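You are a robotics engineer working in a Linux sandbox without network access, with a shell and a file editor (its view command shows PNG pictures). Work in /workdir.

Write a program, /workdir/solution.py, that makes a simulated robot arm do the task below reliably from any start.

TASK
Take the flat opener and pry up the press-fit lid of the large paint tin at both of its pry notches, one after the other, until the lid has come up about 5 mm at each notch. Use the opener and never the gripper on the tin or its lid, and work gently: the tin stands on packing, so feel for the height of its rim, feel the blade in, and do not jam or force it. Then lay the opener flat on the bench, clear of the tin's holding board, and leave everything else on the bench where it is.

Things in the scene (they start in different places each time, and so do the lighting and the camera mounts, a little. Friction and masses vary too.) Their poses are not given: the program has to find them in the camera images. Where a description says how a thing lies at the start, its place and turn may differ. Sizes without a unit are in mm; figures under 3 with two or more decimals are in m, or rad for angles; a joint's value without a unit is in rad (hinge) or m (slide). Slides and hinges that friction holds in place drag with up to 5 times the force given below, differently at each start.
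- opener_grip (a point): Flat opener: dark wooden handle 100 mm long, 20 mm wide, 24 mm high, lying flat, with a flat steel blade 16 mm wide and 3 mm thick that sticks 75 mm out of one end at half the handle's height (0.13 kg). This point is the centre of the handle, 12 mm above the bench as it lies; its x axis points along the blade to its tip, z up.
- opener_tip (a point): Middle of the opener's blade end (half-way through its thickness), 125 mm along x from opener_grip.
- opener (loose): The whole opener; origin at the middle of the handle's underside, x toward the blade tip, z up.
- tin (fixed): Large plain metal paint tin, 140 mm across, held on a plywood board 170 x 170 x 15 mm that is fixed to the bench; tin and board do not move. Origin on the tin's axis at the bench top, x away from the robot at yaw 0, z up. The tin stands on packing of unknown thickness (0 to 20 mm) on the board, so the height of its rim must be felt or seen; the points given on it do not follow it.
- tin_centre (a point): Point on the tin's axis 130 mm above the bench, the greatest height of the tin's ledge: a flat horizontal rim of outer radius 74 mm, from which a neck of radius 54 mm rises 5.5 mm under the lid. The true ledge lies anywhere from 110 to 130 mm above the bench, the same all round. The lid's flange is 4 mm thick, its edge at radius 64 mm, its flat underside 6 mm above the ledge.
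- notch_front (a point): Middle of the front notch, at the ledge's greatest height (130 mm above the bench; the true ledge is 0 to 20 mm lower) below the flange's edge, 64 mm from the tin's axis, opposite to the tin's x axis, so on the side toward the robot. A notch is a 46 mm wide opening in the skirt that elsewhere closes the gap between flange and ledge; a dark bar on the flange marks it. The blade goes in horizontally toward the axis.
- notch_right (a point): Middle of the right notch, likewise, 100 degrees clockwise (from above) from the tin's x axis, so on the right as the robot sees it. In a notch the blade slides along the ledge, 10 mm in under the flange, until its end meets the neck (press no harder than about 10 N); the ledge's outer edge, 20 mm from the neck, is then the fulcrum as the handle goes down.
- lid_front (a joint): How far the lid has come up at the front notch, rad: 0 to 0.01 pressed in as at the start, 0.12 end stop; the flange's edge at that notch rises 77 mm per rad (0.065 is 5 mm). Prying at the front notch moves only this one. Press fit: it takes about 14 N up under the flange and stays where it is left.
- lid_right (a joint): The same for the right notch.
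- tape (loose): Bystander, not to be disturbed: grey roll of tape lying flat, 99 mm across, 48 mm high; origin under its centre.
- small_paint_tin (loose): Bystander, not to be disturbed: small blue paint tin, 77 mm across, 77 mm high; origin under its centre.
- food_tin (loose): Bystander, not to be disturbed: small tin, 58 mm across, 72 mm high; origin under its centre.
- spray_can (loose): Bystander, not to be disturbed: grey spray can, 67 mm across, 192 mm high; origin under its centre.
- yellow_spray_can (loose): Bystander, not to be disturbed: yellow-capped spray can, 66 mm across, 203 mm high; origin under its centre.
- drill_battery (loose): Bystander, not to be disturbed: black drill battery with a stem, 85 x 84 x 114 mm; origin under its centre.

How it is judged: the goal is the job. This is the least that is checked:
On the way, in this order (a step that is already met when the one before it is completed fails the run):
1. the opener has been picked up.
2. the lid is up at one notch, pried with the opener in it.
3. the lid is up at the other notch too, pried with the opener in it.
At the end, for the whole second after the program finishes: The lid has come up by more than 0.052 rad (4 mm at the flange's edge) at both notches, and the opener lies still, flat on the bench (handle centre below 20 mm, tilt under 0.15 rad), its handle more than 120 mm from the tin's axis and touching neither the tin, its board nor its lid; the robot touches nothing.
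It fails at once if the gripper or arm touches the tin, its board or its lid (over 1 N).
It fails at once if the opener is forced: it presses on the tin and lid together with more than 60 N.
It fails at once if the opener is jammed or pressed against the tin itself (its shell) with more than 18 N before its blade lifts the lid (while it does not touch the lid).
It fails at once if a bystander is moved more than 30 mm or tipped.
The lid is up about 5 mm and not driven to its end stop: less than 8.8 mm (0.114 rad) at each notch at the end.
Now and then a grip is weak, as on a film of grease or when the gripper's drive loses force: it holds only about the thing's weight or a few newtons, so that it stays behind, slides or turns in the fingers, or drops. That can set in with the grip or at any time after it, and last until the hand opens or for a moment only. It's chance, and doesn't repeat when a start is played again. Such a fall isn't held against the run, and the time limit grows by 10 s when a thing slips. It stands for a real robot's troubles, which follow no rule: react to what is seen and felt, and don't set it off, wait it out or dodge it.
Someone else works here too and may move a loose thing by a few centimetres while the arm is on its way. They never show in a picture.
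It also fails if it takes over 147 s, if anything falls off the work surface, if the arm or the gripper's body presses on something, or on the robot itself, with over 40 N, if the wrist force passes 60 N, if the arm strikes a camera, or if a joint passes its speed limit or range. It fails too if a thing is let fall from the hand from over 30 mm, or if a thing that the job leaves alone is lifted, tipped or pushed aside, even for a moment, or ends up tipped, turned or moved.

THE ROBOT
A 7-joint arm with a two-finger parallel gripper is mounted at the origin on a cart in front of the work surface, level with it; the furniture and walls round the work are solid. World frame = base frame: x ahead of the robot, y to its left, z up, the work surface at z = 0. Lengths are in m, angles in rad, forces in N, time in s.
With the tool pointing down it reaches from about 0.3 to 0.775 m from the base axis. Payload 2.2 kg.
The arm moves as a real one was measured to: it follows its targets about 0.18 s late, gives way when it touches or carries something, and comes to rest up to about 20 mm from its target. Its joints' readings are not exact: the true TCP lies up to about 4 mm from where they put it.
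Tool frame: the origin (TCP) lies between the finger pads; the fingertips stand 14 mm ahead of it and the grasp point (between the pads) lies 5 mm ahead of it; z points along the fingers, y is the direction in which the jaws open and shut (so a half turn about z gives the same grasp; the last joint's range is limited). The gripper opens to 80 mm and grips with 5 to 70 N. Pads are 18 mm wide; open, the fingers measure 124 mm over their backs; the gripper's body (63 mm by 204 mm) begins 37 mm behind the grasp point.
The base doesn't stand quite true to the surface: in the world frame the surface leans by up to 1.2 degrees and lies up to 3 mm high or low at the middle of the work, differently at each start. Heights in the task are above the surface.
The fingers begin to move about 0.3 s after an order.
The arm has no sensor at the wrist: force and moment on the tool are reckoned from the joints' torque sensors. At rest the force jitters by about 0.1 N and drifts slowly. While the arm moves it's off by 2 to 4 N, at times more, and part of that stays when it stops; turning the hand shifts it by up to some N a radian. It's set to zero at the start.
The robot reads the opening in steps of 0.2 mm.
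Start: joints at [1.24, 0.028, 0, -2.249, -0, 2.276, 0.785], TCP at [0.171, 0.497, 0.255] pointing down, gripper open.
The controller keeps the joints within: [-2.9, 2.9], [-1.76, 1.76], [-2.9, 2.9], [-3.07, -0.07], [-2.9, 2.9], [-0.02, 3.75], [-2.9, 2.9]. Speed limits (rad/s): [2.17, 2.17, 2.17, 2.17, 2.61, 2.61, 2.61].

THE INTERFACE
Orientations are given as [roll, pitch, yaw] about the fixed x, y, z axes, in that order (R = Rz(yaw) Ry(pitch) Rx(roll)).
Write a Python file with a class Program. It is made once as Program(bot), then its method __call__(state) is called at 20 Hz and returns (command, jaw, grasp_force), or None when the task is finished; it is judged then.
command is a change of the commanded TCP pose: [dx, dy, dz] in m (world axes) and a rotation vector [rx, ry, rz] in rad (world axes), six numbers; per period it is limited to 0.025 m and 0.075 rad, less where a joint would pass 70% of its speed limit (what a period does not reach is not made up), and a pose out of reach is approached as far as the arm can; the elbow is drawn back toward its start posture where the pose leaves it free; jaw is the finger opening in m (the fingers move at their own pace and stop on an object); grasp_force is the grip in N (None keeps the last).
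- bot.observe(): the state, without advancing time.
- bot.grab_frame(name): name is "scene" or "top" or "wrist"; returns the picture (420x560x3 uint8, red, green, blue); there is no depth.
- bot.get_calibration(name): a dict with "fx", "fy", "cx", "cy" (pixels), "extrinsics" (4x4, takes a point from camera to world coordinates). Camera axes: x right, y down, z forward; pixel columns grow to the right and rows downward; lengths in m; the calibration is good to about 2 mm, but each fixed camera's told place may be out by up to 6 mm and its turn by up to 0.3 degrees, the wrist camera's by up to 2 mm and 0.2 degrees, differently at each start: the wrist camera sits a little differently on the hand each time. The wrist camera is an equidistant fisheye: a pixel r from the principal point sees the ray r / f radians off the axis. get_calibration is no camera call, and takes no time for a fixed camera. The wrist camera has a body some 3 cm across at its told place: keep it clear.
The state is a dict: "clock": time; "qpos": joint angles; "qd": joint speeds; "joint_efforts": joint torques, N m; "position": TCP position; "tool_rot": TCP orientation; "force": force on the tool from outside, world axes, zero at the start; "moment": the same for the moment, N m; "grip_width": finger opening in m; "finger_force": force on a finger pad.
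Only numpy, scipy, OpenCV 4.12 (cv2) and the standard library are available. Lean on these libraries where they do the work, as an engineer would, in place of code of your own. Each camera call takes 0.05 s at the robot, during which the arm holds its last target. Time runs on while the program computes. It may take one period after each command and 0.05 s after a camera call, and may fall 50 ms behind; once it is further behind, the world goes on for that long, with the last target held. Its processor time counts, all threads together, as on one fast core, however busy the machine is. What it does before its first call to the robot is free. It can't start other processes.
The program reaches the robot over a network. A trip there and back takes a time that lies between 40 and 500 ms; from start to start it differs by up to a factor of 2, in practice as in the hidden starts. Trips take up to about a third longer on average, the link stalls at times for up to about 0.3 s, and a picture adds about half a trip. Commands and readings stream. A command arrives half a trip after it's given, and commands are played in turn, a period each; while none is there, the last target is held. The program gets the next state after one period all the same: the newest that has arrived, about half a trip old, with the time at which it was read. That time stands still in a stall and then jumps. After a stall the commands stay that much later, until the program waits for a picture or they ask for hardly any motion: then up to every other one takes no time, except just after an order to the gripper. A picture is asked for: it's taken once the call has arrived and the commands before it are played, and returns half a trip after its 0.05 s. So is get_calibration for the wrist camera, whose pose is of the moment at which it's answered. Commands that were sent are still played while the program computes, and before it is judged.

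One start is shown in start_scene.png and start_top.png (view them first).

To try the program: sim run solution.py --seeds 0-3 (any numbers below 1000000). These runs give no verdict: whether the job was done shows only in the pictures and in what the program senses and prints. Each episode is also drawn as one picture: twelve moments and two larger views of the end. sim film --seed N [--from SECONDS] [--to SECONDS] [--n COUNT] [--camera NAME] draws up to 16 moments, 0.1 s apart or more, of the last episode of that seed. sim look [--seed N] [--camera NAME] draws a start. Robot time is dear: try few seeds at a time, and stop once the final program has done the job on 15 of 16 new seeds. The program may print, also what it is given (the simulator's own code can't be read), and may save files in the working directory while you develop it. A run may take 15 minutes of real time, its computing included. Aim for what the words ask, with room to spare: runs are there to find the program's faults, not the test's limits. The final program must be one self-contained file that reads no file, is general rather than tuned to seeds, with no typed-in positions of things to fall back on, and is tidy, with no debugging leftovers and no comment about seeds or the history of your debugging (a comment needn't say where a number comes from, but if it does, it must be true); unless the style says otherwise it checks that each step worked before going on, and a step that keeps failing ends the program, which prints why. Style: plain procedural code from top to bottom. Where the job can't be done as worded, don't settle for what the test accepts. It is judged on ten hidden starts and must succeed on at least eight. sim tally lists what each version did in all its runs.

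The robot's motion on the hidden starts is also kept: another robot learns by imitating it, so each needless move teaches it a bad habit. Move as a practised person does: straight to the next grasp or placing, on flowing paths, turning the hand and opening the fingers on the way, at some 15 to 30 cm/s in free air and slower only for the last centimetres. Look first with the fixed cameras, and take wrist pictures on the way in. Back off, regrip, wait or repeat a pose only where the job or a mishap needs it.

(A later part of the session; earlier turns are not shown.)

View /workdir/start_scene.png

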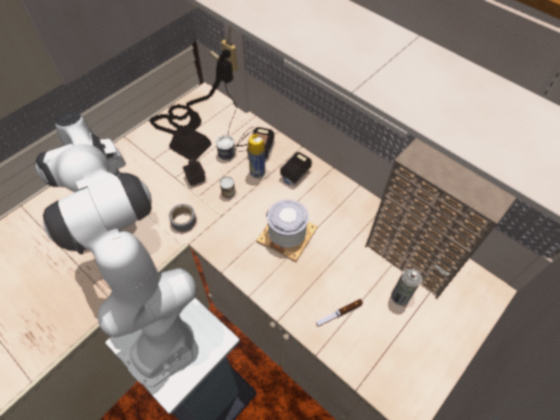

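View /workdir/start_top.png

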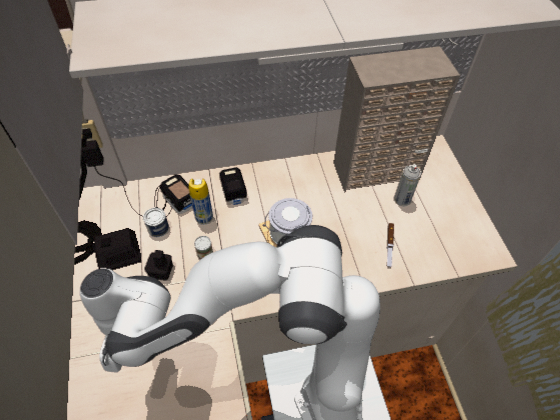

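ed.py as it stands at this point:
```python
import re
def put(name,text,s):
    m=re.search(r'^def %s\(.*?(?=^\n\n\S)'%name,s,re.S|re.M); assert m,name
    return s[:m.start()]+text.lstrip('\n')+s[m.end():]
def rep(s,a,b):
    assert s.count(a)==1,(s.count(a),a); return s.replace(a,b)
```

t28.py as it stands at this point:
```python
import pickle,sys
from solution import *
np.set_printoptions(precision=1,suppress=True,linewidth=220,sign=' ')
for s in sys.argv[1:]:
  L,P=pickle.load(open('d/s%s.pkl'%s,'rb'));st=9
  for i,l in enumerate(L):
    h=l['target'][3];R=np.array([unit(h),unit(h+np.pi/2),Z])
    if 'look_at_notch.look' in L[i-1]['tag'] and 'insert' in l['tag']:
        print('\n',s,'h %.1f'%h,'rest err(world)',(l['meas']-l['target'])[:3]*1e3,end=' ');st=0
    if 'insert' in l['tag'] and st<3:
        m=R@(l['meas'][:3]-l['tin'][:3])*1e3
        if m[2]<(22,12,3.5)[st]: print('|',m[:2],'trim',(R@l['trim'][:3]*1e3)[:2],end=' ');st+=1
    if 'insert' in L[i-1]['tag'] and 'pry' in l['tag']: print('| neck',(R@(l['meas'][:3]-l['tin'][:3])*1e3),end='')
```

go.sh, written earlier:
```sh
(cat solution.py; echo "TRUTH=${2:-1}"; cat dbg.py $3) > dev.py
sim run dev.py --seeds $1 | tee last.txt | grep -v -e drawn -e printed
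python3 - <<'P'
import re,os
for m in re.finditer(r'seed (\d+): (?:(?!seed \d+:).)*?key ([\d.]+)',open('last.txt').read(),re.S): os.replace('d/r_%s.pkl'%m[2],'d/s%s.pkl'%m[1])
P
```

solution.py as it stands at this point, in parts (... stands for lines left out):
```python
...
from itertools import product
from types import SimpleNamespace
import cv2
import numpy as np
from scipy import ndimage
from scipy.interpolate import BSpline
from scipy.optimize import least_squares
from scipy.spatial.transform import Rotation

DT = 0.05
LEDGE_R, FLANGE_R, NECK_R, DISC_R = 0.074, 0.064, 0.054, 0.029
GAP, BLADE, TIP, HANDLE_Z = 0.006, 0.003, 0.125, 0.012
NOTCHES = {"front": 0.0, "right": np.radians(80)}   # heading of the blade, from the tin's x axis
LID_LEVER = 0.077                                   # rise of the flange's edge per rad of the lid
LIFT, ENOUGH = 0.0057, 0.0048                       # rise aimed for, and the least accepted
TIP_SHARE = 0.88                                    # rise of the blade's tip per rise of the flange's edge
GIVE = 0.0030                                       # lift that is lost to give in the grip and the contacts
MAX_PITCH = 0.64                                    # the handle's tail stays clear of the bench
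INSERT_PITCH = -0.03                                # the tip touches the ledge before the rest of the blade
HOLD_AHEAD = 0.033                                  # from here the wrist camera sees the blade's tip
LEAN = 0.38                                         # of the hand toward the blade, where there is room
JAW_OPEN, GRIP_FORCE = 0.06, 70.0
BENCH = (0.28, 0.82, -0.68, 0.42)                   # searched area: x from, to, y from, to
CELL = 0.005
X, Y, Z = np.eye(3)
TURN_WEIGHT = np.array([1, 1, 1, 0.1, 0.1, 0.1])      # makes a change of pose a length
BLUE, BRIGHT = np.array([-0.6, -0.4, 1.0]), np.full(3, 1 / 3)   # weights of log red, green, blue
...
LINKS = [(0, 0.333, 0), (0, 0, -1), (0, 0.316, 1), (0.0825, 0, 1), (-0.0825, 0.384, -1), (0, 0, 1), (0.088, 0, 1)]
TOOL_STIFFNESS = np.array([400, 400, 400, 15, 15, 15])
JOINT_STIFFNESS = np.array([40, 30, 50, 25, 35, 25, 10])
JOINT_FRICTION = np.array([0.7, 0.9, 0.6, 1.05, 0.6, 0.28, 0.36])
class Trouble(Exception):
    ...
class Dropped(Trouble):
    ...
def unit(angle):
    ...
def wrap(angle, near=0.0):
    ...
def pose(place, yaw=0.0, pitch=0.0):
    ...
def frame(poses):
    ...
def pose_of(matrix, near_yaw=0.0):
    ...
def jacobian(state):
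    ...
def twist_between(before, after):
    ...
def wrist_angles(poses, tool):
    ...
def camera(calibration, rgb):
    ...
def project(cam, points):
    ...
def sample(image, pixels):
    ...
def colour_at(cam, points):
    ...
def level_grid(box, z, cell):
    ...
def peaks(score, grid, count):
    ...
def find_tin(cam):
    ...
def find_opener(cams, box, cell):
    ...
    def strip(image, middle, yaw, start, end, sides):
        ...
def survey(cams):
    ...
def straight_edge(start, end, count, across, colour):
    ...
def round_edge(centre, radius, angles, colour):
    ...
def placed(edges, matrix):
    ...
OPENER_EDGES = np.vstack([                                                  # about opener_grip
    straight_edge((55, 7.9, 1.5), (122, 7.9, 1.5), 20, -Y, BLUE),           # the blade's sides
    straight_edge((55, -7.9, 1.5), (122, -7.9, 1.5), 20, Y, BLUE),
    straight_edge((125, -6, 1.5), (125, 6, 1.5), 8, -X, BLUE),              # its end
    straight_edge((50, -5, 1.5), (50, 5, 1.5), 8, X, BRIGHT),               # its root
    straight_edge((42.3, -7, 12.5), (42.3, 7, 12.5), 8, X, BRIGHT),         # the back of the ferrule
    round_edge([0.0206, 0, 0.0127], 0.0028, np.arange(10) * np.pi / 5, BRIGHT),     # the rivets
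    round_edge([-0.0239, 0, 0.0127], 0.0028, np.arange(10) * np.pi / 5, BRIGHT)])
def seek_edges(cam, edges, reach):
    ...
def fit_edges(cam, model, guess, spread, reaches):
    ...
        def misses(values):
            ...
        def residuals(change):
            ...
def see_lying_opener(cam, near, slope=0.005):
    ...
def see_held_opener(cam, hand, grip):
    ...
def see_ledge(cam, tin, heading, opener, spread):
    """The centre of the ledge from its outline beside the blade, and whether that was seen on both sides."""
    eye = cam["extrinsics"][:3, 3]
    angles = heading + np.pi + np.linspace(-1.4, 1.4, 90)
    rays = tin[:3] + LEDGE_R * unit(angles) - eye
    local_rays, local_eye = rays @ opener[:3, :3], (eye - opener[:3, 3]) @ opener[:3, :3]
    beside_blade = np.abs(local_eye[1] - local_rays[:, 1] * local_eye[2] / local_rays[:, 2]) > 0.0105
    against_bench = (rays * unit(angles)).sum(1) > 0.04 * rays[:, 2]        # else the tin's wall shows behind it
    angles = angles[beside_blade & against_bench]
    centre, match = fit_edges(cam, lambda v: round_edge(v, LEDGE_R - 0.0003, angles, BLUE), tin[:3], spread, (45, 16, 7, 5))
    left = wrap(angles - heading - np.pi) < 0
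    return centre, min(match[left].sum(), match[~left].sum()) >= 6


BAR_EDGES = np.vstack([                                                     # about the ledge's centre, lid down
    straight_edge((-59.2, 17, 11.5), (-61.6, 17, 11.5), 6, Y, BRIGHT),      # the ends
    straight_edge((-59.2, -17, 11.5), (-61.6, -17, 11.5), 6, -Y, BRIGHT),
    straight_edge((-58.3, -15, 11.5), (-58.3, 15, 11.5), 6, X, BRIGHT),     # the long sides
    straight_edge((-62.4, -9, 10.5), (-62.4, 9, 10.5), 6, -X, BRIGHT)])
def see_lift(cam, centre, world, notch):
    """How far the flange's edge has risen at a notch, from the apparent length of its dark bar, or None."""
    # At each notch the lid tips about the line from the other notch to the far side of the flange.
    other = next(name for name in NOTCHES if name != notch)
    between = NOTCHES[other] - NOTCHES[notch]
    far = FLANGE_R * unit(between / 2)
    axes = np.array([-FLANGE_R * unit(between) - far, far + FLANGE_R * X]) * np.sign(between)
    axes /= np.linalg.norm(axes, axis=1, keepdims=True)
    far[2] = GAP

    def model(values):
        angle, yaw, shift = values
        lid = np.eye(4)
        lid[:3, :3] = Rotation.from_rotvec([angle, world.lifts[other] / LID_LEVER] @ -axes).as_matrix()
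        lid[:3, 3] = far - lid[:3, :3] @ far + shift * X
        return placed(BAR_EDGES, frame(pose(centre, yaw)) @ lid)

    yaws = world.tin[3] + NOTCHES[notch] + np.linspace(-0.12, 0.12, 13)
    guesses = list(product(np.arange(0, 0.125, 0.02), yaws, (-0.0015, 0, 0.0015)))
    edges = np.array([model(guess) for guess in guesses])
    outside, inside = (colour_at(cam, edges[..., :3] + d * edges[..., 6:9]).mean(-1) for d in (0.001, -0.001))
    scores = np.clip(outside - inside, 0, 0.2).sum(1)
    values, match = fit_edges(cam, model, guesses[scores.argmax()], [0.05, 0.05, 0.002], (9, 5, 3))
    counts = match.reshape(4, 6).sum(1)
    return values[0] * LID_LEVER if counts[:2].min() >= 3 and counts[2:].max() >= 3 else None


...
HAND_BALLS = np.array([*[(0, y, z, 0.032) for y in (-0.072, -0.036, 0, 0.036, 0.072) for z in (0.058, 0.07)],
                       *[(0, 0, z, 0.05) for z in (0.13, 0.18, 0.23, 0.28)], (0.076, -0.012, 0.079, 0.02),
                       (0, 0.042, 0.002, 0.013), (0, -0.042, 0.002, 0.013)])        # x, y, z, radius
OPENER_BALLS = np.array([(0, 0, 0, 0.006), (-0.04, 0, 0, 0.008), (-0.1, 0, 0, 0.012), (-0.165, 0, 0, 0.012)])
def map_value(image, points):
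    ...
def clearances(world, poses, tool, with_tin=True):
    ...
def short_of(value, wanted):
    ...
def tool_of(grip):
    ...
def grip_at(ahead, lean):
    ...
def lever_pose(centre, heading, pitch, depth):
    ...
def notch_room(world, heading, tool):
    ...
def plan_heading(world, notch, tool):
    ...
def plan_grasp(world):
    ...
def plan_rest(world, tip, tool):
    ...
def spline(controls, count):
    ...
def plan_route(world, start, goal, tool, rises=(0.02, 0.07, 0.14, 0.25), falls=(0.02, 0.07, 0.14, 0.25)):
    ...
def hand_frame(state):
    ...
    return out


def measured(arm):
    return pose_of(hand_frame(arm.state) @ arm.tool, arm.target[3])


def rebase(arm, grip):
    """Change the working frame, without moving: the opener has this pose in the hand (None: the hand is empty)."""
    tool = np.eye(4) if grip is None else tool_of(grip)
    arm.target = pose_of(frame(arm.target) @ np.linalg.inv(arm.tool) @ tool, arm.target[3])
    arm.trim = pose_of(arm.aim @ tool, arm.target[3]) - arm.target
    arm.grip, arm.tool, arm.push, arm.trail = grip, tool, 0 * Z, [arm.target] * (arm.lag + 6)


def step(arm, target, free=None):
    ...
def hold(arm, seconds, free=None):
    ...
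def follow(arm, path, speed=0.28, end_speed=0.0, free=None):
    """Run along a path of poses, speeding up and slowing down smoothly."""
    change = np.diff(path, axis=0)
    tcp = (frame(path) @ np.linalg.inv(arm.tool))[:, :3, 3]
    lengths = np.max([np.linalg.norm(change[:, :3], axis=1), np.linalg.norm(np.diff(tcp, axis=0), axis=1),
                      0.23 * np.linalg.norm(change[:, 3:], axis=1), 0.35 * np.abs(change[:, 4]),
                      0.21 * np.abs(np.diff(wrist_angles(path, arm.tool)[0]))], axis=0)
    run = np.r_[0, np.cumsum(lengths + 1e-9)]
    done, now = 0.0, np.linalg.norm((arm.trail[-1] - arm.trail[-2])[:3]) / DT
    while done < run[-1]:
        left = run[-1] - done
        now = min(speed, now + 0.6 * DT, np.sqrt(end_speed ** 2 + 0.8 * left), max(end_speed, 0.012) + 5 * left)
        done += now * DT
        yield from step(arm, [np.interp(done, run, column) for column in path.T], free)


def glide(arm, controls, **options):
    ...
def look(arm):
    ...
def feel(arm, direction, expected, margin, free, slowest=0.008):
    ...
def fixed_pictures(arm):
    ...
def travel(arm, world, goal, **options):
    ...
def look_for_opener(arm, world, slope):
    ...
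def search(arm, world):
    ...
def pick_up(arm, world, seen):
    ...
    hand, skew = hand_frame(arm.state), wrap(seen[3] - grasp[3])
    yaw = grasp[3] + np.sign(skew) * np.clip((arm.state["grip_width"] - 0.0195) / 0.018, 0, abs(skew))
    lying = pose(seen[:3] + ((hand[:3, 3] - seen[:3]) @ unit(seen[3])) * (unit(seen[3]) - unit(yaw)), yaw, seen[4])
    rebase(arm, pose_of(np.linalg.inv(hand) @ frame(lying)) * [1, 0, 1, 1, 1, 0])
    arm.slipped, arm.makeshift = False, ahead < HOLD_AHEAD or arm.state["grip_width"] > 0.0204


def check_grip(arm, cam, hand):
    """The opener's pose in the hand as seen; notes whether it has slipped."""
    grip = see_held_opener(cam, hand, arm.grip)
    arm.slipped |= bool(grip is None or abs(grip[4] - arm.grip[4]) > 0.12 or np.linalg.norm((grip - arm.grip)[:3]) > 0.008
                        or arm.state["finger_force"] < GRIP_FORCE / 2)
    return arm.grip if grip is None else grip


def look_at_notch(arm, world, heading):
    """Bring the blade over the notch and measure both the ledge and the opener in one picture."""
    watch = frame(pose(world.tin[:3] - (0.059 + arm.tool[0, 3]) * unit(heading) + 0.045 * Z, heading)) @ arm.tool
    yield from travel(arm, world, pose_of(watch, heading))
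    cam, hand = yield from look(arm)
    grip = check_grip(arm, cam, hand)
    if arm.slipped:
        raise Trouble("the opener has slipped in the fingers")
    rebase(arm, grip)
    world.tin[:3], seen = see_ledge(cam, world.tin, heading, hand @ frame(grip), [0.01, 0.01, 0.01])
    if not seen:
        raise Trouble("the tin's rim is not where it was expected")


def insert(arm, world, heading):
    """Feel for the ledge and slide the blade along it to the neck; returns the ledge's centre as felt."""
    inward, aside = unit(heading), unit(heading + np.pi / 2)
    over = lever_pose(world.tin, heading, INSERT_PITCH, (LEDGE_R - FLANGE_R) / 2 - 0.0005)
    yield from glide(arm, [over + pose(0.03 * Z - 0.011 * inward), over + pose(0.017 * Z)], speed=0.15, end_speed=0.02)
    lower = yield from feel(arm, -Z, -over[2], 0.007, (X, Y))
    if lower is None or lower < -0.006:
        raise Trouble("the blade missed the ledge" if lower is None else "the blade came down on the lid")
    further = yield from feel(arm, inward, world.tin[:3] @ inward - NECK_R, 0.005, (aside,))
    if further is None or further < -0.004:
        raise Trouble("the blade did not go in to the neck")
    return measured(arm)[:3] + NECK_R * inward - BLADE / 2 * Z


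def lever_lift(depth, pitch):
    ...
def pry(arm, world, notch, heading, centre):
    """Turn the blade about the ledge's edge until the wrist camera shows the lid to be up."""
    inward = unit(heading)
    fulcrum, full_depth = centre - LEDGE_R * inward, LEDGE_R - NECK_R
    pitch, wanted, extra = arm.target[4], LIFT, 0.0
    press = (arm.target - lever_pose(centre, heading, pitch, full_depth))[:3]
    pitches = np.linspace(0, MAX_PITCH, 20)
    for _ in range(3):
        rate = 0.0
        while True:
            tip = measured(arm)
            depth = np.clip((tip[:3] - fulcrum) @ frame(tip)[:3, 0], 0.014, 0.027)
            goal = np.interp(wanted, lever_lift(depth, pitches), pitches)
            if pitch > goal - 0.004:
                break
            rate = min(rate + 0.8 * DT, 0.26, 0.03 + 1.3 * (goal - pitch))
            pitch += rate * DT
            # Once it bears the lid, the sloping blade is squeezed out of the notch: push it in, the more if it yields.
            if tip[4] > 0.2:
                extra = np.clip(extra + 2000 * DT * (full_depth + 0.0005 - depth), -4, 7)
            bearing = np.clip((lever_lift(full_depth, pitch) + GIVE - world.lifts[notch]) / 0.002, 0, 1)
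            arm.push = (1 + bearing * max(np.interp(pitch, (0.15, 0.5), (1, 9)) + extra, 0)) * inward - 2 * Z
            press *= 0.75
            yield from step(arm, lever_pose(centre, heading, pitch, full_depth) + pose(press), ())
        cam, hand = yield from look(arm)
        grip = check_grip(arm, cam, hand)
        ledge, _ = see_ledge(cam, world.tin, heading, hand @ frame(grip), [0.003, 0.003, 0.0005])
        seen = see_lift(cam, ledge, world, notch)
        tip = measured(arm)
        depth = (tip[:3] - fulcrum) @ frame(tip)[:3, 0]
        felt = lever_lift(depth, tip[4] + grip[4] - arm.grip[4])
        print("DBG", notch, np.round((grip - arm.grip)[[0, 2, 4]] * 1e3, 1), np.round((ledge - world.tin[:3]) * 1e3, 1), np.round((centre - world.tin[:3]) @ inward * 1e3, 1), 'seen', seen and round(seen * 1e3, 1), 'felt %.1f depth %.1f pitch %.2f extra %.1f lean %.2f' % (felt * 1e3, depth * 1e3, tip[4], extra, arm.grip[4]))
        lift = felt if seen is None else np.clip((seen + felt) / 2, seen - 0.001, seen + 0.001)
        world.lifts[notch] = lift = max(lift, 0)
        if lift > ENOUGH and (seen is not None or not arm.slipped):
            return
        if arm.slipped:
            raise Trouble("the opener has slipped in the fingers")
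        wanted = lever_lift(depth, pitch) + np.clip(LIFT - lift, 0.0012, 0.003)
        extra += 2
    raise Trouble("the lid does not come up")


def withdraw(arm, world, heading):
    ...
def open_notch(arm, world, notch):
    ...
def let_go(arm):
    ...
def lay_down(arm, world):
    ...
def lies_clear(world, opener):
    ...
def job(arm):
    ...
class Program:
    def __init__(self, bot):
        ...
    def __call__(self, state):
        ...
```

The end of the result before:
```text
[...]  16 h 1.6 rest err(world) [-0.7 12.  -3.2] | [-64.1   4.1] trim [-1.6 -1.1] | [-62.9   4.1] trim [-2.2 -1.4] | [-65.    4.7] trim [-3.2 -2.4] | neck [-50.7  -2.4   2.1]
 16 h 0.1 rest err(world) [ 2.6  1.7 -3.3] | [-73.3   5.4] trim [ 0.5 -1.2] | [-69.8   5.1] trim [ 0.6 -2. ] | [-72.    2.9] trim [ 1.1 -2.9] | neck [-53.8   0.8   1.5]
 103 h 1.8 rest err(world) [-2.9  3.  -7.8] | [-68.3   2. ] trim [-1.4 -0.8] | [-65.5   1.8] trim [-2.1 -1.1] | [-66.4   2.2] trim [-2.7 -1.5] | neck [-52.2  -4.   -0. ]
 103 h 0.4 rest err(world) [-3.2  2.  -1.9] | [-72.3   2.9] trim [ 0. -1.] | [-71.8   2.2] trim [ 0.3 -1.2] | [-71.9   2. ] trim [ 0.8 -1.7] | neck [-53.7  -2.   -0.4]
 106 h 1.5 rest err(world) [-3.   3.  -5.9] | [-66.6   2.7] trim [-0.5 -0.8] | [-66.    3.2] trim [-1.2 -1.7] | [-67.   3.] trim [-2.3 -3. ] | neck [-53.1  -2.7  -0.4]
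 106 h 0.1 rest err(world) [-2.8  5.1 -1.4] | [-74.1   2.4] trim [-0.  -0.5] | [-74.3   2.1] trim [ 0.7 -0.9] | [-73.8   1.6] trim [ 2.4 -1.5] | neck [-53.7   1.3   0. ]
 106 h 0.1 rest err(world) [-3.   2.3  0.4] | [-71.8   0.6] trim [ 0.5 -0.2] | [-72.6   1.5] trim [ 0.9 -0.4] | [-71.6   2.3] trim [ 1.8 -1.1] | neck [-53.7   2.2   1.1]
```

```bash
cd /workdir && cat > e3.py <<'E'
from ed import *
s=open('solution.py').read()
s=rep(s,"HOLD_AHEAD = 0.033 ","HOLD_AHEAD = 0.038 ")
s=rep(s,"LIFT, ENOUGH = 0.0057, 0.0048 ","LIFT, ENOUGH = 0.0057, 0.0048 ")
s=rep(s,"GIVE = 0.0030 ","GIVE = 0.0033 ")
s=rep(s,"""    lengths = np.max([np.linalg.norm(change[:, :3], axis=1), np.linalg.norm(np.diff(tcp, axis=0), axis=1),
                      0.23 * np.linalg.norm(change[:, 3:], axis=1), 0.35 * np.abs(change[:, 4]),
                      0.21 * np.abs(np.diff(wrist_angles(path, arm.tool)[0]))], axis=0)
""","""    lengths = np.max([np.linalg.norm(change[:, :3], axis=1), np.linalg.norm(np.diff(tcp, axis=0), axis=1),
                      0.23 * np.linalg.norm(change[:, 3:], axis=1), 0.35 * np.abs(change[:, 4])], axis=0)
    lengths = np.clip(0.21 * np.abs(np.diff(wrist_angles(path, arm.tool)[0])), lengths, 2.5 * lengths)
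""")
s=rep(s,"""    rebase(arm, grip)
    world.tin[:3], seen""","""    rebase(arm, grip)
    arm.trim[:2] += np.clip(arm.target - measured(arm), -0.005, 0.005)[:2]
    world.tin[:3], seen""")
s=rep(s,"(LEDGE_R - FLANGE_R) / 2 - 0.0005)","0.4 * (LEDGE_R - FLANGE_R))")
s=rep(s,"""    further = yield from feel""","""    arm.target[2] = max(arm.target[2], measured(arm)[2] - 0.0065)       # rest on the ledge lightly
    further = yield from feel""")
s=rep(s,"""            rate = min(rate + 0.8 * DT, 0.26, 0.03 + 1.3 * (goal - pitch))
""","""            rate = min(rate + 0.8 * DT, 0.045 if cramped and pitch > 0.38 else 0.26, 0.03 + 1.3 * (goal - pitch))
""")
s=rep(s,"""    pitches = np.linspace(0, MAX_PITCH, 20)
""","""    pitches = np.linspace(0, MAX_PITCH, 20)
    cramped = notch_room(world, heading, arm.tool) < 0.025      # furniture that the hand brushes drives the blade in
""")
s=rep(s,"(full_depth + 0.0005 - depth)","(full_depth + 0.001 - depth)")
s=rep(s,"""        lift = felt if seen is None else np.clip((seen + felt) / 2, seen - 0.001, seen + 0.001)
""","""        trust = np.interp(grip[4], (0, LEAN), (0.5, 0.85))      # the more the hand leans, the nearer the camera is
        lift = felt if seen is None else felt + trust * (seen - felt)
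""")
s=put('check_grip','''
def check_grip(arm, cam, hand):
    """The opener's pose in the hand as seen; notes whether it has slipped."""
    grip = see_held_opener(cam, hand, arm.grip)
    if grip is None:
        arm.slipped = True
        return arm.grip
    moved = abs(grip[4] - arm.grip[4]) > 0.12 or np.linalg.norm((grip - arm.grip)[:3]) > 0.008
    arm.slipped |= bool(moved or grip[4] > MAX_LEAN or arm.state["finger_force"] < GRIP_FORCE / 2)
    return grip
''',s)
s=rep(s,"LEAN = 0.38                                         # of the hand toward the blade, where there is room","LEAN, MAX_LEAN = 0.38, 0.51                         # of the hand toward the blade; more brings the camera near the lid")
open('solution.py','w').write(s)
E
python3 e3.py; sh go.sh 16,26,28,9; python3 t28.py 16 26 28 9
```

```text
seed 16: ran (54.49 s, 0.42 s of it while the program computed)
  peaks (forces smoothed over 0.04 s; joint_speed as a share of its limit): {'wrist_N': 9.68, 'joint_speed': 0.52}; upsets: ['opener was moved 20 mm at 5.7 s']
    DBG right [-0.5 -1.3 14.6] [-0.7  1.7 -0.4] 2.4 seen 9.6 felt 7.2 depth 29.1 pitch 0.43 extra -1.6 lean 0.38
    DBG front [ 0.3  0.7 -6.5] [0.5 4.2 0.6] 0.3 seen 1.2 felt 5.5 depth 21.5 pitch 0.54 extra -0.3 lean 0.38
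    DBG front [-0.8 -2.2 21.4] [0.4 5.1 0.5] 0.3 seen 7.0 felt 8.0 depth 21.7 pitch 0.64 extra 0.4 lean 0.38
    Done. The lid is up by 7.2 mm (front), 9.2 mm (right)
    done at 48.4 lag 14
    key 1.45361273
seed 26: ran (60.7 s, 0.39 s of it while the program computed)
  peaks (forces smoothed over 0.04 s; joint_speed as a share of its limit): {'wrist_N': 14.19, 'joint_speed': 0.56}
    DBG right [-0.2 -1.5 24.6] [-2.   2.  -0.7] 2.7 seen 7.3 felt 6.1 depth 18.9 pitch 0.63 extra 6.6 lean 0.42
    DBG front [-0.4 -0.8  5.7] [0.3 3.4 0.9] 1.0 seen 4.8 felt 5.8 depth 21.8 pitch 0.54 extra -0.6 lean 0.41
    Done. The lid is up by 4.9 mm (front), 7.1 mm (right)
    done at 54.8 lag 13
    key 1.43005759
seed 28: ran (49.93 s, 0.35 s of it while the program computed)
  peaks (forces smoothed over 0.04 s; joint_speed as a share of its limit): {'wrist_N': 16.64, 'joint_speed': 0.7}
    DBG right [-0.1 -0.7 16.1] [-1.5  3.  -0.1] 0.1 seen 4.6 felt 5.7 depth 20.5 pitch 0.57 extra 2.7 lean 0.06
    DBG front [-1.  -2.3 30. ] [-0.5  6.1  0.3] -0.1 seen 5.5 felt 5.9 depth 18.6 pitch 0.63 extra 7.0 lean 0.06
    Done. The lid is up by 5.7 mm (front), 5.1 mm (right)
    done at 43.2 lag 12
    key 1.44864733
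seed 9: ran (59.56 s, 0.47 s of it while the program computed)
  peaks (forces smoothed over 0.04 s; joint_speed as a share of its limit): {'wrist_N': 11.81, 'joint_speed': 0.53}; upsets: ['opener was moved 22 mm at 5.6 s']
    DBG front [-0.5 -0.8  8.4] [-0.4  3.2 -0.1] 1.3 seen 5.8 felt 5.8 depth 22.0 pitch 0.53 extra -0.7 lean 0.39
    DBG right [ 1.1  0.6 10.1] [-1.7  1.2 -0.8] 2.2 seen 5.4 felt 5.7 depth 19.9 pitch 0.59 extra 3.7 lean 0.39
    Done. The lid is up by 5.8 mm (front), 5.5 mm (right)
    done at 53.7 lag 12
    key 1.43981279
4 run
16 TRUTH front,right [6.6 9. ] [-0.   4.8 -2.7] [-1.6  0.5] 104
26 TRUTH front,right [4.7 6.7] [-1.2  4.5 -3.4] [-1.9  1. ] 115
28 TRUTH front,right [7.  4.9] [ 0.1  5.7 -0.8] [-0.8  1.3] 109
9 TRUTH front,right [6.  5.8] [-5.2 -0.  -2.3] [-2.   1.2] 98

 16 h 1.5 rest err(world) [ 1.1  0.3 -6. ] | [-64.8   2.7] trim [-1.1 -0.3] | [-64.9   2.8] trim [-2.  -0.7] | [-65.9   3.2] trim [-2.7 -1.3] | neck [-51.6  -3.3   2. ]
 16 h 0.1 rest err(world) [ 2.3  1.5 -3. ] | [-73.7   4.8] trim [-0.2 -1.2] | [-71.9   4.5] trim [ 0.  -2.1] | [-73.2   2.6] trim [ 0.7 -2.8] | neck [-53.7   1.2   1.9]
 26 h 1.8 rest err(world) [-2.1  1.1 -5.1] | [-67.8   2.5] trim [-1.  -0.9] | [-65.1   1.4] trim [-1.8 -1.2] | [-66.7   2. ] trim [-2.8 -1.6] | neck [-51.3  -3.8   2.4]
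 26 h 0.4 rest err(world) [-3.9  3.3 -2.3] | [-70.5   4.1] trim [ 0.8 -2.2] | [-70.1   3.8] trim [ 0.7 -2.8] | [-70.4   3.3] trim [ 0.8 -3.5] | neck [-53.   -3.4   2.4]
 28 h 1.1 rest err(world) [-3.1  5.2 -5.1] | [-70.3   0.8] trim [-1.7 -3.7] | [-70.2   1.1] trim [-1.7 -3.8] | [-69.3   0.3] trim [-1.8 -4.2] | neck [-53.9  -1.7   1.1]
 28 h -0.3 rest err(world) [-2.7  3.9 -3.5] | [-71.6  -1.3] trim [ 3.2 -2. ] | [-71.2  -2.6] trim [ 3.2 -1.6] | [-71.   -2.5] trim [ 3.6 -0.8] | neck [-54.1   1.4   0.8]
 9 h 0.4 rest err(world) [-3.2  3.4  0.7] | [-70.4   2.7] trim [ 0.9 -1.9] | [-71.6   2.8] trim [ 1.  -2.5] | [-71.4   1.5] trim [ 1.4 -2.9] | neck [-52.7  -0.5   0.5]
 9 h 1.8 rest err(world) [-0.   0.6 -3.8] | [-65.1   4. ] trim [-1.3 -0.8] | [-65.7   3.9] trim [-2.  -1.4] | [-66.8   4.4] trim [-2.6 -2.2] | neck [-51.8  -2.9   0.2]
```

```bash
cd /workdir && cat > t29.py <<'E'
import pickle,sys
from solution import *
np.set_printoptions(precision=2,suppress=True,linewidth=220)
A=[];B=[];tags=[];C=[]
for s in (3,6,12,16,26,28,9,2,4,5):
  L,P=pickle.load(open('d/s%s.pkl'%s,'rb'));q=np.array([l['qpos'] for l in L]);sg=np.zeros(7)
  t=np.array([l['clock'] for l in L]);lag={3:14,6:11,12:10,16:14,26:13,28:12,9:12,2:9,5:12,4:13}[s]
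  for i in range(20,len(L)):
    l=L[i];sg=np.clip(sg+(q[i]-q[i-1])/.002,-1,1);tw=None
    if L[i-1]['tag'].endswith('look') and not l['tag'].endswith('look') and 'pry' not in L[i-1]['tag'] and 'lay' not in L[i-1]['tag']: tw=twist_between(hand_frame(l),L[i-1]['sent']);tag='rest'
    m=l['meas'][2]-l['tin'][2]
    if 'insert.feel' in l['tag'] and .005<m<.014 and l['target'][2]-l['tin'][2]<0 and i%2:
      k=min(range(i-lag-5,i-lag+5),key=lambda k:abs(L[k]['target'][2]-l['meas'][2]));tw=twist_between(hand_frame(l),L[i-lag]['sent']);tag='desc'
    if tw is None: continue
    J=jacobian(l);G=J@np.linalg.inv(J.T@(TOOL_STIFFNESS[:,None]*J)+np.diag(JOINT_STIFFNESS));W=np.array([1,1,1 if tag=='rest' else .2,.2,.2,.2])[:,None]*1e3
    up=hand_frame(l)[:3,2];held=l['grip_width']<.03
    A.append(W*np.c_[G*sg,G@J[2],G@(J[2]*0+J[3:].T@np.cross(hand_frame(l)[:3,0],Z)),G[:,[1,3,5]]]);B.append(W[:,0]*tw);tags.append((s,tag))
A=np.array(A);B=np.array(B);print(len(A))
for cols,name in ((range(7),'f'),(range(9),'f+load'),([*range(7),9,10,11],'f+b'),(range(12),'all')):
    a=A[:,:,list(cols)].reshape(-1,len(cols));x=np.linalg.lstsq(a,B.ravel(),rcond=None)[0];r=(a@x-B.ravel()).reshape(-1,6);print(name,x,'rms',np.sqrt((r**2).mean(0)))
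r=(A[:,:,:7]@JOINT_FRICTION-B);print('now',np.sqrt((r**2).mean(0)))
E
python3 t29.py
cat > t30.py <<'E'
import pickle,sys
import solution as S
from solution import *
np.set_printoptions(precision=1,suppress=True,linewidth=220)
ims=[];fe=S.fit_edges;last=[]
def spy(cam,model,g,*a):
    r=fe(cam,model,g,*a);last[:]=[model(r[0]),r[1],r[0],g];return r
S.fit_edges=spy
for s in sys.argv[1:]:
  L,P=pickle.load(open('d/s%s.pkl'%s,'rb'));lifts=dict.fromkeys(NOTCHES,0.)
  for i,p in enumerate(P):
    if not('pry' in p['tag']): continue
    cam=camera(p['cal'],p['im']);h=pose_of(p['hand'])[3]
    n=min(NOTCHES,key=lambda n:abs(p['tin'][3]+NOTCHES[n]-h));h=p['tin'][3]+NOTCHES[n]
    g=see_held_opener(cam,p['hand'],p['grip']);w=SimpleNamespace(tin=p['tin'],lifts=lifts)
    c,ok=see_ledge(cam,p['tin'],h,p['hand']@frame(g),[.003,.003,.0005]);E=last[0];l=see_lift(cam,c,w,n)
    print(s,i,n,l and round(l*1e3,1),last[1].reshape(4,6).sum(1),'yaw %.3f shift %.1f'%(last[2][1]-h,last[2][2]*1e3),np.array(last[3])*[77,0,1e3])
    lifts[n]=l or .0055
    im=cv2.resize((255*(p['im'][:200,:440]/255.)**.75).astype('u1'),None,fx=1.45,fy=1.45,interpolation=cv2.INTER_CUBIC)
    for q in project(cam,np.vstack([E,last[0]])[:,:3]): cv2.circle(im,tuple((q*1.45+.2).round().astype(int)),1,(255,0,0),-1)
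    cv2.putText(im,'%s:%d'%(s,i),(5,280),0,.8,(255,0,0),2);ims.append(im)
while len(ims)%3: ims.append(0*im)
cv2.imwrite('z.png',np.vstack([np.hstack(ims[i:i+3]) for i in range(0,len(ims),3)])[...,::-1])
E
python3 t30.py 16 26 28 9 3 12
```

View /workdir/z.png

```text
88
f [1.76 1.68 2.14 1.59 1.29 0.45 0.97] rms [7.97 8.82 7.3  3.07 2.81 6.79]
f+load [ 1.76  1.51  2.13  1.69  1.3   0.49  0.97 -1.11 -0.08] rms [8.14 8.9  6.71 3.11 3.11 6.78]
f+b [1.84 0.75 2.11 1.33 1.31 0.13 0.97 1.54 0.19 0.93] rms [7.44 8.47 6.05 3.42 2.12 6.72]
all [ 1.83  0.83  2.13  1.43  1.22  0.1   0.97  5.14 -0.26  3.91 -1.57  0.78] rms [7.16 8.19 6.08 3.89 2.49 6.7 ]
now [8.31 9.71 7.44 2.74 2.83 8.21]
16 2 right 9.6 [6 6 4 6] yaw -0.016 shift 0.4 [7.7 0.  0. ]
16 4 front 1.3 [4 4 6 0] yaw -0.030 shift -2.4 [ 1.5  0.  -1.5]
16 5 front 7.1 [5 6 0 6] yaw -0.013 shift 0.3 [6.2 0.  1.5]
26 3 right 7.3 [6 5 3 5] yaw -0.022 shift 0.2 [4.6 0.  1.5]
26 5 front 4.8 [6 6 6 5] yaw -0.031 shift -0.2 [6.2 0.  0. ]
28 2 right 4.6 [6 6 4 6] yaw -0.017 shift 0.3 [3.1 0.  1.5]
28 4 front 5.4 [6 5 4 5] yaw 0.001 shift -0.8 [ 4.6 -0.   0. ]
9 3 front 5.8 [5 5 6 6] yaw -0.030 shift 0.1 [3.1 0.  1.5]
9 5 right 5.4 [5 6 3 5] yaw -0.015 shift 0.1 [3.1 0.  1.5]
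3 2 right None [6 0 0 6] yaw -0.035 shift 0.3 [6.2 0.  0. ]
3 4 front 3.4 [5 5 0 6] yaw -0.032 shift -0.3 [ 4.6  0.  -1.5]
3 5 front 4.5 [5 6 5 1] yaw -0.028 shift -0.6 [4.6 0.  0. ]
12 2 right None [6 2 0 6] yaw -0.040 shift 0.5 [7.7 0.  0. ]
12 4 front 4.9 [6 6 2 6] yaw -0.041 shift -0.1 [4.6 0.  0. ]
```

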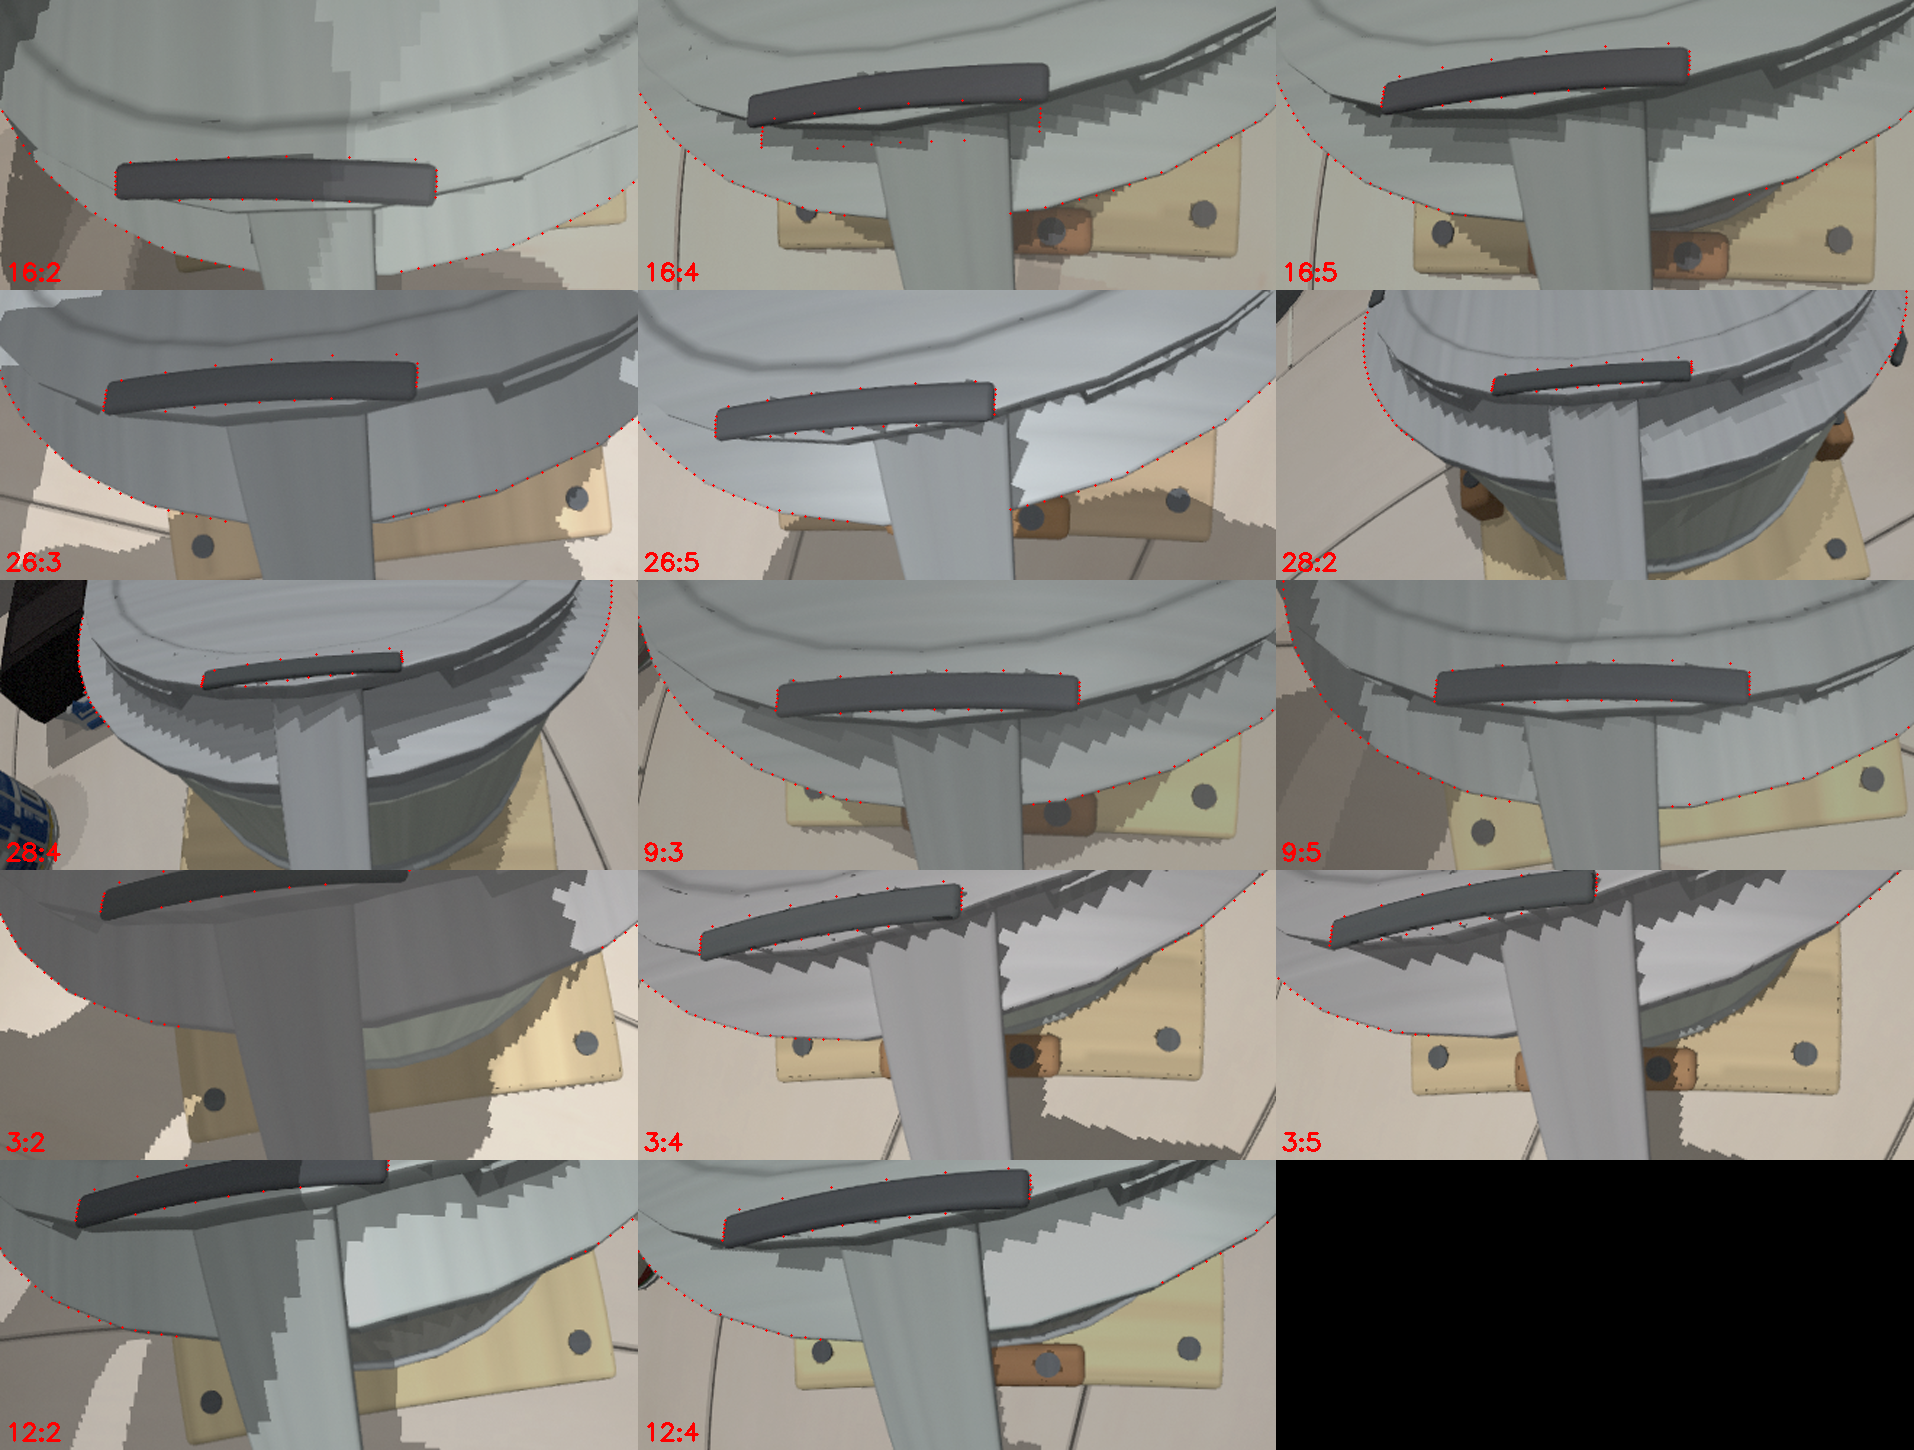

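```bash
cd /workdir && cat > e4.py <<'E'
from ed import *
s=open('solution.py').read()
s=rep(s,"""    yaws = world.tin[3] + NOTCHES[notch] + np.linspace(-0.12, 0.12, 13)
    guesses = list(product(np.arange(0, 0.125, 0.02), yaws, (-0.0015, 0, 0.0015)))""","""    yaws = world.tin[3] + NOTCHES[notch] + np.linspace(-0.12, 0.12, 17)
    guesses = list(product(np.arange(0, 0.125, 0.01), yaws, [0.0]))""")
s=rep(s,"np.clip(outside - inside, 0, 0.2).sum(1)","np.clip(outside - inside, 0, 0.4).sum(1)")
s=rep(s,"[0.05, 0.05, 0.002], (9, 5, 3))","[0.05, 0.05, 0.001], (9, 5, 3))")
s=rep(s,"return values[0] * LID_LEVER if counts[:2].min() >= 3 and counts[2:].max() >= 3 else None","found = counts[:2].min() >= 3 and counts[2:].max() >= 3 and abs(values[2]) < 0.0018\n    return values[0] * LID_LEVER if found else None")
s=rep(s,"(-58.3, -15, 11.5), (-58.3, 15, 11.5)","(-58.6, -15, 11.5), (-58.6, 15, 11.5)")
open('solution.py','w').write(s)
E
python3 e4.py; python3 t30.py 16 26 28 9 3 12 6 2 5 103 106
cat >> t29.py <<'E'
R=(A[:,:,:7]@JOINT_FRICTION-B)
for t,r in zip(tags,R): print(t,r.round(1)) if np.abs(r).max()>9 else 0
ok=np.abs(R).max(1)<12
for cols,name in ((range(7),'f'),(range(9),'f+load'),([*range(7),9,10,11],'f+b')):
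    a=A[ok][:,:,list(cols)].reshape(-1,len(cols));x=np.linalg.lstsq(a,B[ok].ravel(),rcond=None)[0];r=(a@x-B[ok].ravel()).reshape(-1,6);print(name,x,'rms',np.sqrt((r**2).mean(0)))
print('now',np.sqrt((R[ok]**2).mean(0)))
E
python3 t29.py | tail -n +7
```

```text
16 2 right 9.6 [6 6 2 6] yaw -0.015 shift 0.4 [9.2 0.  0. ]
16 4 front 5.4 [6 6 6 6] yaw -0.018 shift 0.2 [3.9 0.  0. ]
16 5 front 7.1 [5 6 6 6] yaw -0.013 shift 0.3 [8.5 0.  0. ]
26 3 right 7.3 [6 5 3 5] yaw -0.022 shift 0.3 [7.7 0.  0. ]
26 5 front 4.9 [6 6 6 5] yaw -0.031 shift 0.1 [6.9 0.  0. ]
28 2 right 4.6 [6 6 6 6] yaw -0.017 shift 0.3 [4.6 0.  0. ]
28 4 front 5.4 [6 5 5 5] yaw 0.001 shift -0.8 [ 4.6 -0.   0. ]
9 3 front 5.8 [5 5 6 6] yaw -0.030 shift 0.2 [6.9 0.  0. ]
9 5 right 5.4 [5 6 3 5] yaw -0.016 shift 0.1 [6.9 0.  0. ]
3 2 right None [6 0 2 6] yaw -0.034 shift 0.3 [6.9 0.  0. ]
3 4 front 3.4 [5 5 6 6] yaw -0.032 shift -0.3 [3.9 0.  0. ]
3 5 front 4.5 [6 5 5 6] yaw -0.029 shift -0.2 [5.4 0.  0. ]
12 2 right None [6 2 3 6] yaw -0.040 shift 0.4 [7.7 0.  0. ]
12 4 front 5.0 [6 6 6 6] yaw -0.040 shift -0.1 [6.2 0.  0. ]
6 2 right None [6 1 3 5] yaw -0.006 shift 0.2 [6.9 0.  0. ]
6 4 front 5.4 [5 6 5 6] yaw -0.010 shift 0.4 [6.9 0.  0. ]
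2 2 right 1.9 [6 6 6 6] yaw 0.004 shift 0.3 [3.1 0.  0. ]
2 3 right 4.9 [6 5 4 6] yaw 0.020 shift 0.2 [4.6 0.  0. ]
2 5 front 4.9 [6 5 3 5] yaw 0.027 shift -0.1 [ 4.6 -0.   0. ]
5 2 right 2.4 [6 6 6 6] yaw -0.022 shift 0.2 [3.1 0.  0. ]
5 3 right 4.6 [6 5 5 6] yaw -0.012 shift -0.1 [4.6 0.  0. ]
5 4 right 4.6 [6 5 5 6] yaw -0.013 shift -0.0 [4.6 0.  0. ]
5 6 right 4.4 [6 6 6 6] yaw -0.019 shift -0.1 [4.6 0.  0. ]
5 7 right 4.3 [6 6 6 6] yaw -0.019 shift -0.1 [4.6 0.  0. ]
5 8 right 4.7 [6 6 6 6] yaw -0.019 shift 0.0 [5.4 0.  0. ]
5 10 front 3.2 [6 5 6 6] yaw -0.007 shift 0.0 [ 3.9 -0.   0. ]
5 11 front 6.4 [6 5 4 6] yaw 0.002 shift 0.5 [ 7.7 -0.   0. ]
103 2 right None [6 0 1 6] yaw -0.043 shift 0.8 [6.9 0.  0. ]
103 4 front 5.0 [6 6 6 6] yaw -0.020 shift 0.1 [5.4 0.  0. ]
106 2 right 3.9 [6 5 4 5] yaw 0.001 shift 0.2 [3.9 0.  0. ]
106 3 right 4.5 [6 4 3 5] yaw 0.011 shift -0.4 [3.9 0.  0. ]
106 5 front None [1 3 2 3] yaw 0.028 shift 0.9 [3.9 0.  0. ]
106 10 front 7.1 [6 6 6 2] yaw -0.013 shift 0.4 [7.7 0.  0. ]
(3, 'rest') [-17.7  31.9  19.1  -1.9   1.2  -6.9]
(3, 'rest') [ -1.4 -24.2  -3.1 -10.3  -1.2  -4.9]
(3, 'rest') [ 10.2 -20.3  12.8  -3.1   4.2  26.3]
(12, 'rest') [-5.7 13.6 10.6 -2.2  1.  -5.9]
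(16, 'rest') [-5.2 27.1 16.4 -1.9 -2.5  0.5]
(16, 'rest') [-40.3  10.   13.7 -14.3   4.  -22.6]
(16, 'rest') [-13.9  -6.5  11.7  -1.3   3.4  23.2]
(26, 'rest') [ -8.5  28.6  14.1  -1.9   2.7 -12. ]
(26, 'rest') [-17.1  -9.9   8.5  -5.5  -0.9   8. ]
(26, 'rest') [  8.4 -23.9  13.5  -2.9   5.5  29.1]
(28, 'rest') [-6.6 16.3  8.6 -3.   4.2 -7.4]
(28, 'rest') [-2.1  3.2 17.8 -1.5  0.5  6.7]
(28, 'rest') [-4.6 -1.6  9.4 -0.8  0.  13.1]
(28, 'rest') [-4.9  5.   1.7 -3.8  9.1  0.8]
(9, 'rest') [-13.3  11.8   7.4  -3.4   3.2   8.5]
(9, 'rest') [ -6.4  -6.5   9.   -4.3   1.2 -15.7]
(9, 'rest') [-20.7   0.3   7.7  -3.1   1.4 -15.4]
(2, 'rest') [-5.5 -1.3  8.3 -0.8  1.1  9.1]
(2, 'rest') [-4.4  4.   1.7  2.5  9.6  1.7]
(4, 'rest') [-29.2  44.8  21.   -3.3   1.5  33.6]
(4, 'rest') [-4.8 -2.6 25.3  0.8  0.4 -5.4]
(4, 'rest') [-29.2  11.7  10.2  -3.7   4.7 -25.5]
(5, 'rest') [-7.2 11.2  7.1 -0.3  4.1 -4.2]
(5, 'rest') [ 0.7  3.1 19.4 -4.1  1.9  4.2]
(5, 'rest') [ -2.9 -12.6  14.8  -0.3  -0.7   0.3]
(5, 'rest') [-5.2 -4.9 11.  -0.2 -1.5  9.6]
f [0.68 0.68 1.17 1.   1.06 0.5  0.57] rms [3.69 3.83 3.06 1.49 2.35 1.91]
f+load [ 0.69  0.89  1.16  0.92  1.    0.47  0.56  1.52 -0.15] rms [3.21 3.61 3.56 1.45 2.25 1.92]
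f+b [ 0.74 -0.11  1.16  0.58  1.06  0.22  0.56  0.5   0.89  0.55] rms [2.8  3.36 2.64 1.7  1.78 1.91]
now [3.65 3.78 3.25 1.69 2.87 2.39]
```

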